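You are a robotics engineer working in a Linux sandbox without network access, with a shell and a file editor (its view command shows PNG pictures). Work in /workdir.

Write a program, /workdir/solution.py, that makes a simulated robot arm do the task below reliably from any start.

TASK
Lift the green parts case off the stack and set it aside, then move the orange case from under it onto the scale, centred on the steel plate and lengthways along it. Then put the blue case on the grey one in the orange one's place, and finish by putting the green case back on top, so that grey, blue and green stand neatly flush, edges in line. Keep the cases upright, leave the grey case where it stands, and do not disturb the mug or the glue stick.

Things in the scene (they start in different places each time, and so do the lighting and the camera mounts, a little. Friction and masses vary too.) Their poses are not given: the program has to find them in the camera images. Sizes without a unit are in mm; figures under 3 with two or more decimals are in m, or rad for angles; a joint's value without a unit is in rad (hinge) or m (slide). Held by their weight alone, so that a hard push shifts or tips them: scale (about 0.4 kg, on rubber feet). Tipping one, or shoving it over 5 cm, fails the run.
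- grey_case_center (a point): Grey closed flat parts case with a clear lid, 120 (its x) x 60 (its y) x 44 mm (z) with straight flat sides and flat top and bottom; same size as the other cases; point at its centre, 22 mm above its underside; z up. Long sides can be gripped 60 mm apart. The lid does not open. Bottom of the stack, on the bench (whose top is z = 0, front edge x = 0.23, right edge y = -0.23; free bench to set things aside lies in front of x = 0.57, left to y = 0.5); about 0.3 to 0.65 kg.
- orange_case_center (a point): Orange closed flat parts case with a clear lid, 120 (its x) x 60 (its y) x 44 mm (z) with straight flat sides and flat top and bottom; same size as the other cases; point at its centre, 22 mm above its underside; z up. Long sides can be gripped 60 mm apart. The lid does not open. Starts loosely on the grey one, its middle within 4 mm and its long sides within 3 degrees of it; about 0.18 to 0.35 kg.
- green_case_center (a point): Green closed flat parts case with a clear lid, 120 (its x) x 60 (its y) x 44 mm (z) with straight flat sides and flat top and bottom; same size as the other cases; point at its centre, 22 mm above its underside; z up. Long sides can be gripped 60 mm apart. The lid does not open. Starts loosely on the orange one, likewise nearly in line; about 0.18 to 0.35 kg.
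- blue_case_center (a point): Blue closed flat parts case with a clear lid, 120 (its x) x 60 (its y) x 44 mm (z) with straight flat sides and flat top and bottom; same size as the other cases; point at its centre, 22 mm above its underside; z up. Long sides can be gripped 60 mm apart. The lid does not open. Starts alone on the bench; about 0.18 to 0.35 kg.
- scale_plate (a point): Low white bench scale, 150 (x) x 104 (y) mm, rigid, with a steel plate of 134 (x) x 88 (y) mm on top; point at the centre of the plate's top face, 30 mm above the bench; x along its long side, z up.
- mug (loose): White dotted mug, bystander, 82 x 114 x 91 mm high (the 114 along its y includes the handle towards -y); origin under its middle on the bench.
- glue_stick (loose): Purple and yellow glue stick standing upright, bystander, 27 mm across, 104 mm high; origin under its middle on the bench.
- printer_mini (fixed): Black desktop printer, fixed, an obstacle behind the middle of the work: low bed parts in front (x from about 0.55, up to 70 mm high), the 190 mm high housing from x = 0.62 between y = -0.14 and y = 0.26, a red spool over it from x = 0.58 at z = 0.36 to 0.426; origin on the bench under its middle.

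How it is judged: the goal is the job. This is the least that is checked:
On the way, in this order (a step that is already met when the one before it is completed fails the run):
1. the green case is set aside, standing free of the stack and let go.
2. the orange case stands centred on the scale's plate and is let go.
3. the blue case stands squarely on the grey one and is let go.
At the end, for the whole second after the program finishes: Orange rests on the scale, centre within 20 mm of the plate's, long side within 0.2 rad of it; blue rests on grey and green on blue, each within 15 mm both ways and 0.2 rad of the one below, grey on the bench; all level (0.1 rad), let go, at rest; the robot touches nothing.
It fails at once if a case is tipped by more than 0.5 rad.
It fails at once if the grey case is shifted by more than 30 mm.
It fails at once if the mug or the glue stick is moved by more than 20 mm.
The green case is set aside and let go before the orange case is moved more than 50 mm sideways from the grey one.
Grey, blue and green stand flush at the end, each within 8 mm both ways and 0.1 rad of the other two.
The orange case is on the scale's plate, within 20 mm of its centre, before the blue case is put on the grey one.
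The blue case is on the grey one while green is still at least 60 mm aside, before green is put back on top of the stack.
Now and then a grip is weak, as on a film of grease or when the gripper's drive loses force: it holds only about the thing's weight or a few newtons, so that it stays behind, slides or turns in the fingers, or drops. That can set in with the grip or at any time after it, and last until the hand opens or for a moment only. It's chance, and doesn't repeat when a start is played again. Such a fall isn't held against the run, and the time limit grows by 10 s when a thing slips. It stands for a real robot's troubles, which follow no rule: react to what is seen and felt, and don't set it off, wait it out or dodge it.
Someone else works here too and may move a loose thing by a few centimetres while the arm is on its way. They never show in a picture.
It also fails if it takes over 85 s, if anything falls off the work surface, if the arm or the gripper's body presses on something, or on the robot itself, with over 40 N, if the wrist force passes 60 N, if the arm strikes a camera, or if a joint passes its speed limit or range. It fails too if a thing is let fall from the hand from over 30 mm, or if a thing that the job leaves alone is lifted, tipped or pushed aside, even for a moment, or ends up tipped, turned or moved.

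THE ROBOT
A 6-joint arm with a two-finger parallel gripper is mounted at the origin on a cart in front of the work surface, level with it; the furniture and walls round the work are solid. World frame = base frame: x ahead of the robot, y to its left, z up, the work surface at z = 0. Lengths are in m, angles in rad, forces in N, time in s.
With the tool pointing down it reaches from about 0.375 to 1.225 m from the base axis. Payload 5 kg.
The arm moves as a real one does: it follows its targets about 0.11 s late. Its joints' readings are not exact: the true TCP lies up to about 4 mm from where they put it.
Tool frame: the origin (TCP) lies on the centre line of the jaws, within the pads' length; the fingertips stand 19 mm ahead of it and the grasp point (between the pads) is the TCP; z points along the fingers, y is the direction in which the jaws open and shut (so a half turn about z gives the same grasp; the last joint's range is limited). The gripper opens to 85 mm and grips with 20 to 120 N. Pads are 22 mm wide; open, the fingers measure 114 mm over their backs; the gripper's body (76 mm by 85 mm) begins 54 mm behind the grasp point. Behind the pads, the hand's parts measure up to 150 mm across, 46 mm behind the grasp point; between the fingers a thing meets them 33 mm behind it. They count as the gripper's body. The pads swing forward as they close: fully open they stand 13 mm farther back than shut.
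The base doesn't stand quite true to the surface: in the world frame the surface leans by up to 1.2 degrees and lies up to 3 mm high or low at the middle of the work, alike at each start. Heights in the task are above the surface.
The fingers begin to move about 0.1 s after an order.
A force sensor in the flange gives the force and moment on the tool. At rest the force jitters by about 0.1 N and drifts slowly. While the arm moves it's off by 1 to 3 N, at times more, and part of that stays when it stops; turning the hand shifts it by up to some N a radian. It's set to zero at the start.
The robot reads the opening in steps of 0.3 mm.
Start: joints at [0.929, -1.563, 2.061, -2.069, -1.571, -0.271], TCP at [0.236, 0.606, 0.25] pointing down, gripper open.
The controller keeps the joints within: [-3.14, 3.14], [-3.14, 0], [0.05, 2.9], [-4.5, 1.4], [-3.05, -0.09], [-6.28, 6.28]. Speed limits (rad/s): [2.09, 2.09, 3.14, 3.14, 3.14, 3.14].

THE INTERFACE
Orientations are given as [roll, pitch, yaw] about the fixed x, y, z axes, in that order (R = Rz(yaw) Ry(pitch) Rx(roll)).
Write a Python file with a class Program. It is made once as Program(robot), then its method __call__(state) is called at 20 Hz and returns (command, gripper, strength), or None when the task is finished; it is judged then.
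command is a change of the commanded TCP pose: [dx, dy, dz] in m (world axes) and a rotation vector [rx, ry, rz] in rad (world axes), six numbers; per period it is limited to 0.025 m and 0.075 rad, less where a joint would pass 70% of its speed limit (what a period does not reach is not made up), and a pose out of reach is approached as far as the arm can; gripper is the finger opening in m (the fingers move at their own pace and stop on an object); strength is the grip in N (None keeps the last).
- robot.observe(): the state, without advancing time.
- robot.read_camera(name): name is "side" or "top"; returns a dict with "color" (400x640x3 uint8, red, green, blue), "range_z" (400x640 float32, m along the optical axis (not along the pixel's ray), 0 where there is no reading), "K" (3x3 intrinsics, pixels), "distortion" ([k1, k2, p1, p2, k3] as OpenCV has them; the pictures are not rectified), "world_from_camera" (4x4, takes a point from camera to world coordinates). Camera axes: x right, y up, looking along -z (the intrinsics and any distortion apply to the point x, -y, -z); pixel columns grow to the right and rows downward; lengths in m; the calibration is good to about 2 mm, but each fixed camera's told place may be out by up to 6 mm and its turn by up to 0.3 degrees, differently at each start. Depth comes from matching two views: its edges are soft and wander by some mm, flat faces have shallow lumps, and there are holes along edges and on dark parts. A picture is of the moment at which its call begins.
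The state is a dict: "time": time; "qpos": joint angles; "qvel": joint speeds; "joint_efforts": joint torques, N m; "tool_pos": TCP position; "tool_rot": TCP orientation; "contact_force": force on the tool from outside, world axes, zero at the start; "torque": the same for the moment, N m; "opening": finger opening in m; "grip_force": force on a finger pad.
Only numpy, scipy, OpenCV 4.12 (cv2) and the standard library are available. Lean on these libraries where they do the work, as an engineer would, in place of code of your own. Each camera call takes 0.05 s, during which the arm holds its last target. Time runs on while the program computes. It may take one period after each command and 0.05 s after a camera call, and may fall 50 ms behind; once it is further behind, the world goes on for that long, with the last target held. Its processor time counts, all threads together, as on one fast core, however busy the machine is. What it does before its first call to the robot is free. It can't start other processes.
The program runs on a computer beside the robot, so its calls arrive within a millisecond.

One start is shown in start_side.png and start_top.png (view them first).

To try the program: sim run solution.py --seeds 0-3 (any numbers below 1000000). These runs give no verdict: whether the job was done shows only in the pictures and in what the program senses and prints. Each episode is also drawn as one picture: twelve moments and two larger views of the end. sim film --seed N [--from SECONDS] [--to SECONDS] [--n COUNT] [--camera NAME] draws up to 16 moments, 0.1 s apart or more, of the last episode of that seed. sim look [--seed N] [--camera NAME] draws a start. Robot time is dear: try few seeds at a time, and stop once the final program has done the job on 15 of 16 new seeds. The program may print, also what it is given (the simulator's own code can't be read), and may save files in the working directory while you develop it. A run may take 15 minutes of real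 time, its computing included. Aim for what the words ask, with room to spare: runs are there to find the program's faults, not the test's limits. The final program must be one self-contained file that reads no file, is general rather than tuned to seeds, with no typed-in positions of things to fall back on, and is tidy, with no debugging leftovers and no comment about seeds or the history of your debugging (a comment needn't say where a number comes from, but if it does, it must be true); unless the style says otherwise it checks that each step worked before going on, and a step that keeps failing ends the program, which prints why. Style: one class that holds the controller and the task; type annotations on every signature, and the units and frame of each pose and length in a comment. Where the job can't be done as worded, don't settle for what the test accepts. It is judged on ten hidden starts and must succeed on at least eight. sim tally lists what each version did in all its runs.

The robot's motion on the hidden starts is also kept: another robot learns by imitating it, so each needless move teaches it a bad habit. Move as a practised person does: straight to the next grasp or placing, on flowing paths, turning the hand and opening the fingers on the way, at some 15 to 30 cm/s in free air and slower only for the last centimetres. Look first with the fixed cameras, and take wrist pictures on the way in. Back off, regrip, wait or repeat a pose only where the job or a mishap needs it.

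View /workdir/start_side.png

View /workdir/start_top.png

```bash
cd /workdir; ls -la; sim --help; sim run --help; nproc; python3 -c "import matplotlib; print(matplotlib.__version__)"; python3 --version
```

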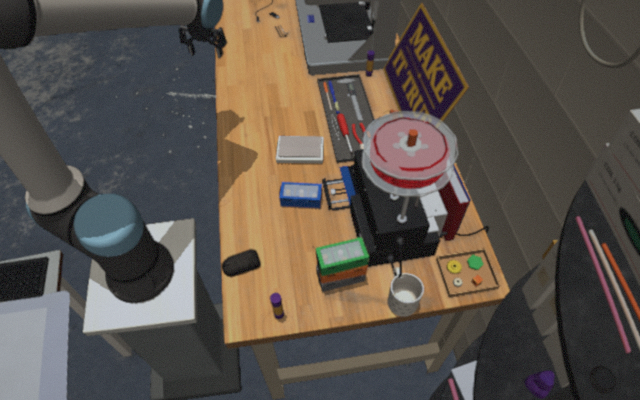

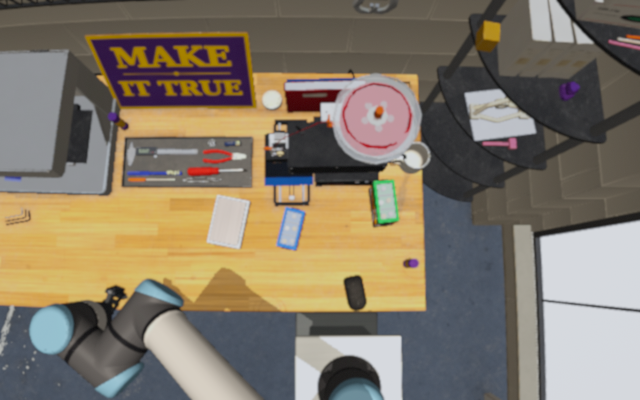

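```text
total 708
drwxr-xr-x  3 agent agent   4096 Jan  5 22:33 .
drwxr-xr-x 23 root  root    4096 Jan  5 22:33 ..
drwxr-xr-x  2 agent agent   4096 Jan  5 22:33 pics
-rw-r--r--  1 agent agent 425705 Jan  1  1970 start_side.png
-rw-r--r--  1 agent agent 283724 Jan  1  1970 start_top.png
usage: sim [-h] {run,look,film,tally} ...

positional arguments:
  {run,look,film,tally}

options:
  -h, --help            show this help message and exit
usage: sim run [-h] [--seeds SEEDS] [--film] program

positional arguments:
  program

options:
  -h, --help     show this help message and exit
  --seeds SEEDS
  --film
4
Python 3.13.15
Traceback (most recent call last):
  File "<string>", line 1, in <module>
    import matplotlib; print(matplotlib.__version__)
    ^^^^^^^^^^^^^^^^^
ModuleNotFoundError: No module named 'matplotlib'
```

```bash
cd /workdir; mkdir -p data; cat > cap.py <<'E'
import pickle, os, time, numpy as np
class Program:
    def __init__(s, robot):
        s.r=robot
    def __call__(s, st):
        d={'st':st,'f':[{n:s.r.read_camera(n) for n in ('top','side')} for i in range(3)]}
        tag=int(abs(d['f'][0]['top']['world_from_camera'][0,3])*1e9)%100000
        pickle.dump(d,open(f'/workdir/data/c{tag}.pkl','wb'))
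        print(tag, st)
        for n in ('top','side'):
            c=d['f'][0][n]; print(c['K'],c['distortion'],c['world_from_camera'])
        return None
E
time sim run cap.py --seeds 0-5 | head -120; ls data pics; sim look --help; sim film --help
```

```text
seed 0: ran (1.6 s)
  peaks (forces smoothed over 0.04 s; joint_speed as a share of its limit): {'wrist_N': 0.04, 'joint_speed': 0.0}
  printed:
    53724 {'time': 0.0, 'qpos': array([ 0.92899454, -1.56330292,  2.06121039, -2.06879792, -1.5708007 ,
           -0.27101431]), 'qvel': array([ 3.46933126e-04, -1.51262135e-04, -3.25900510e-04, -8.73269432e-04,
            5.47371864e-04, -5.96617796e-05]), 'joint_efforts': array([-1.69213204e-01, -4.16198008e+01, -4.16162949e+01, -4.14787118e+00,
           -4.53652870e-03,  2.08986449e-03]), 'tool_pos': array([0.23554596, 0.60583267, 0.25034127]), 'tool_rot': array([ 3.14156324e+00, -8.95134843e-05,  1.20000885e+00]), 'contact_force': array([0., 0., 0.]), 'torque': array([-3.11766288e-05, -4.38665128e-04,  2.65353098e-04]), 'grip_force': 0.0, 'opening': 0.085408}
    [[461.70289619   0.         317.74581521]
     [  0.         461.70289619 201.40562212]
     [  0.           0.           1.        ]] [-0.11829145  0.          0.          0.          0.        ] [[ 0.00265802  0.99163215 -0.12906826  0.37515372]
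     [-0.99995713  0.00378045  0.00845223  0.13581996]
     [ 0.00886943  0.12904026  0.99159969  1.39408361]
     [ 0.          0.          0.          1.        ]]
    [[470.80689361   0.         322.35876097]
     [  0.         470.80689361 191.31624143]
     [  0.           0.           1.        ]] [-0.13523183  0.          0.          0.          0.        ] [[ 0.98075227  0.1659005  -0.10296602  0.38964424]
     [-0.19448741  0.78327137 -0.5904749  -0.67382765]
     [-0.01730975  0.5991352   0.80046073  1.13750941]
     [ 0.          0.          0.          1.        ]]
seed 1: ran (1.6 s)
  peaks (forces smoothed over 0.04 s; joint_speed as a share of its limit): {'wrist_N': 0.04, 'joint_speed': 0.0}
  printed:
    16562 {'time': 0.0, 'qpos': array([ 0.92900125, -1.56329677,  2.06120104, -2.06880459, -1.5707988 ,
           -0.27099657]), 'qvel': array([-0.00017177,  0.00021439, -0.00021527, -0.00059231,  0.00199077,
            0.00059483]), 'joint_efforts': array([-1.68038488e-01, -4.16269043e+01, -4.16136138e+01, -4.14706670e+00,
            1.44956218e-03,  4.96759721e-03]), 'tool_pos': array([0.23554587, 0.60584042, 0.25034403]), 'tool_rot': array([ 3.14156243e+00, -9.95425079e-05,  1.19999782e+00]), 'contact_force': array([0., 0., 0.]), 'torque': array([0.00508438, 0.00338939, 0.00191585]), 'grip_force': 0.0, 'opening': 0.085408}
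    [[461.70289619   0.         317.74581521]
     [  0.         461.70289619 201.40562212]
     [  0.           0.           1.        ]] [-0.11829145  0.          0.          0.          0.        ] [[-0.01918696  0.99432656 -0.10462574  0.37491656]
     [-0.99974989 -0.01787775  0.0134369   0.12509873]
     [ 0.0114902   0.10485738  0.99442089  1.38967431]
     [ 0.          0.          0.          1.        ]]
    [[470.80689361   0.         322.35876097]
     [  0.         470.80689361 191.31624143]
     [  0.           0.           1.        ]] [-0.13523183  0.          0.          0.          0.        ] [[ 0.98583622  0.14183916 -0.08949077  0.40729629]
     [-0.16748174  0.8047327  -0.56952185 -0.66867649]
     [-0.00876435  0.57644334  0.81709012  1.16062397]
     [ 0.          0.          0.          1.        ]]
seed 2: ran (1.6 s)
  peaks (forces smoothed over 0.04 s; joint_speed as a share of its limit): {'wrist_N': 0.04, 'joint_speed': 0.0}
  printed:
    75574 {'time': 0.0, 'qpos': array([ 0.92901028, -1.56329654,  2.06120535, -2.06879854, -1.5708061 ,
           -0.27099119]), 'qvel': array([-0.00026531, -0.00025393,  0.00090226, -0.00029045,  0.00162732,
           -0.00061121]), 'joint_efforts': array([-1.69193743e-01, -4.16316793e+01, -4.16165066e+01, -4.14797917e+00,
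           -4.04499033e-03, -3.97909080e-03]), 'tool_pos': array([0.23553961, 0.60583818, 0.25034048]), 'tool_rot': array([ 3.14155823e+00, -8.73832291e-05,  1.20000147e+00]), 'contact_force': array([0., 0., 0.]), 'torque': array([-7.80509750e-05,  7.38649081e-04,  5.57010436e-04]), 'grip_force': 0.0, 'opening': 0.085408}
    [[461.70289619   0.         317.74581521]
     [  0.         461.70289619 201.40562212]
     [  0.           0.           1.        ]] [-0.11829145  0.          0.          0.          0.        ] [[-2.92443700e-02  9.91680911e-01 -1.25354446e-01  3.61275575e-01]
     [-9.99572225e-01 -2.89677294e-02  4.02949949e-03  1.17773373e-01]
     [ 3.64744062e-04  1.25418663e-01  9.92103838e-01  1.41863565e+00]
     [ 0.00000000e+00  0.00000000e+00  0.00000000e+00  1.00000000e+00]]
    [[470.80689361   0.         322.35876097]
     [  0.         470.80689361 191.31624143]
     [  0.           0.           1.        ]] [-0.13523183  0.          0.          0.          0.        ] [[ 0.98353946  0.14965406 -0.10126097  0.4123606 ]
     [-0.18034761  0.77837337 -0.60133987 -0.67376293]
     [-0.01117411  0.60970367  0.79255068  1.1557307 ]
     [ 0.          0.          0.          1.        ]]
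seed 3: ran (1.6 s)
  peaks (forces smoothed over 0.04 s; joint_speed as a share of its limit): {'wrist_N': 0.04, 'joint_speed': 0.0}
  printed:
    10510 {'time': 0.0, 'qpos': array([ 0.92900377, -1.56329775,  2.06119865, -2.0687993 , -1.57078978,
           -0.27100011]), 'qvel': array([-0.00038884,  0.00045694,  0.00050735, -0.00014114,  0.00102463,
           -0.00043506]), 'joint_efforts': array([-1.73727669e-01, -4.16397019e+01, -4.16177270e+01, -4.14190173e+00,
           -1.48872284e-03, -8.53818059e-04]), 'tool_pos': array([0.23554226, 0.60584231, 0.25034549]), 'tool_rot': array([ 3.14157164e+00, -1.00103132e-04,  1.20000388e+00]), 'contact_force': array([0., 0., 0.]), 'torque': array([-0.00400265,  0.00062692,  0.00305132]), 'grip_force': 0.0, 'opening': 0.085408}
    [[461.70289619   0.         317.74581521]
     [  0.         461.70289619 201.40562212]
     [  0.           0.           1.        ]] [-0.11829145  0.          0.          0.          0.        ] [[-0.0124417   0.99362542 -0.11204341  0.37651051]
     [-0.99991858 -0.01204565  0.00421105  0.11731208]
     [ 0.00283457  0.11208668  0.99369439  1.41350971]
     [ 0.          0.          0.          1.        ]]
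    [[470.80689361   0.         322.35876097]
     [  0.         470.80689361 191.31624143]
     [  0.           0.           1.        ]] [-0.13523183  0.          0.          0.          0.        ] [[ 0.98596545  0.12303831 -0.11284373  0.38930339]
     [-0.16611168  0.79061991 -0.58934461 -0.67624212]
     [ 0.01670454  0.59981809  0.79996201  1.15251364]
     [ 0.          0.          0.          1.        ]]
seed 4: ran (1.6 s)
  peaks (forces smoothed over 0.04 s; joint_speed as a share of its limit): {'wrist_N': 0.04, 'joint_speed': 0.0}
  printed:
    96397 {'time': 0.0, 'qpos': array([ 0.92900283, -1.56329649,  2.06120346, -2.06879393, -1.57079741,
           -0.27100056]), 'qvel': array([-0.00011014,  0.00025978,  0.00021191, -0.00089591,  0.00082661,
            0.00011876]), 'joint_efforts': array([-1.70138464e-01, -4.16358824e+01, -4.16177513e+01, -4.14583096e+00,
           -8.88956340e-03, -3.04133038e-03]), 'tool_pos': array([0.2355421 , 0.60583767, 0.25034107]), 'tool_rot': array([ 3.14156735e+00, -8.70375397e-05,  1.20000339e+00]), 'contact_force': array([0., 0., 0.]), 'torque': array([ 0.00071004, -0.00132801,  0.00621443]), 'grip_force': 0.0, 'opening': 0.085408}
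    [[461.70289619   0.         317.74581521]
     [  0.         461.70289619 201.40562212]
     [  0.           0.           1.        ]] [-0.11829145  0.          0.          0.          0.        ] [[-0.03271111  0.99084886 -0.13095237  0.3770964 ]
     [-0.99939858 -0.03091815  0.01570205  0.12328204]
     [ 0.01150956  0.13138724  0.99126431  1.38627791]
     [ 0.          0.          0.          1.        ]]
    [[470.80689361   0.         322.35876097]
     [  0.         470.80689361 191.31624143]
     [  0.           0.           1.        ]] [-0.13523183  0.          0.          0.          0.        ] [[ 0.9849048   0.13348692 -0.1101988   0.39631515]
     [-0.17278597  0.79630457 -0.57969306 -0.66740214]
     [ 0.01037037  0.58998328  0.80734886  1.16121037]
     [ 0.          0.          0.          1.        ]]
seed 5: ran (1.6 s)
  peaks (forces smoothed over 0.04 s; joint_speed as a share of its limit): {'wrist_N': 0.04, 'joint_speed': 0.0}
  printed:
    6015 {'time': 0.0, 'qpos': array([ 0.92900428, -1.5633036 ,  2.06120171, -2.06880953, -1.57079613,
           -0.27100899]), 'qvel': array([ 1.75665364e-04,  8.73793744e-04,  5.95710051e-05, -1.23057091e-03,
            1.40399075e-03, -7.14554504e-05]), 'joint_efforts': array([-1.69602636e-01, -4.16458108e+01, -4.16231771e+01, -4.14333418e+00,
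           -1.03434830e-02,  2.44501787e-03]), 'tool_pos': array([0.23554375, 0.60584196, 0.25034848]), 'tool_rot': array([ 3.14156203e+00, -1.10944993e-04,  1.20001327e+00]), 'contact_force': array([0., 0., 0.]), 'torque': array([-0.00598071, -0.00210348, -0.00051024]), 'grip_force': 0.0, 'opening': 0.085408}
    [[461.70289619   0.         317.74581521]
     [  0.         461.70289619 201.40562212]
     [  0.           0.           1.        ]] [-0.11829145  0.          0.          0.          0.        ] [[-0.01973698  0.99042088 -0.13666355  0.35160602]
     [-0.99977076 -0.01841645  0.01092041  0.12367356]
     [ 0.00829894  0.13684776  0.99055733  1.41636103]
     [ 0.          0.          0.          1.        ]]
    [[470.80689361   0.         322.35876097]
     [  0.         470.80689361 191.31624143]
     [  0.           0.           1.        ]] [-0.13523183  0.          0.          0.          0.        ] [[ 0.98855161  0.12773431 -0.08030983  0.41820965]
     [-0.15021325  0.7830694  -0.60352158 -0.67896764]
     [-0.01420224  0.60867583  0.7932919   1.14654183]
     [ 0.          0.          0.          1.        ]]
6 run
data:
c10510.pkl
c16562.pkl
c53724.pkl
c6015.pkl
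c75574.pkl
c96397.pkl

pics:
usage: sim look [-h] [--seed SEED] [--camera CAMERA]

options:
  -h, --help       show this help message and exit
  --seed SEED
  --camera CAMERA
usage: sim film [-h] [--seed SEED] [--from START] [--to STOP] [--n N]
                [--camera CAMERA]

options:
  -h, --help       show this help message and exit
  --seed SEED
  --from START
  --to STOP
  --n N
  --camera CAMERA

real	0m10.612s
user	0m0.022s
sys	0m0.000s
```

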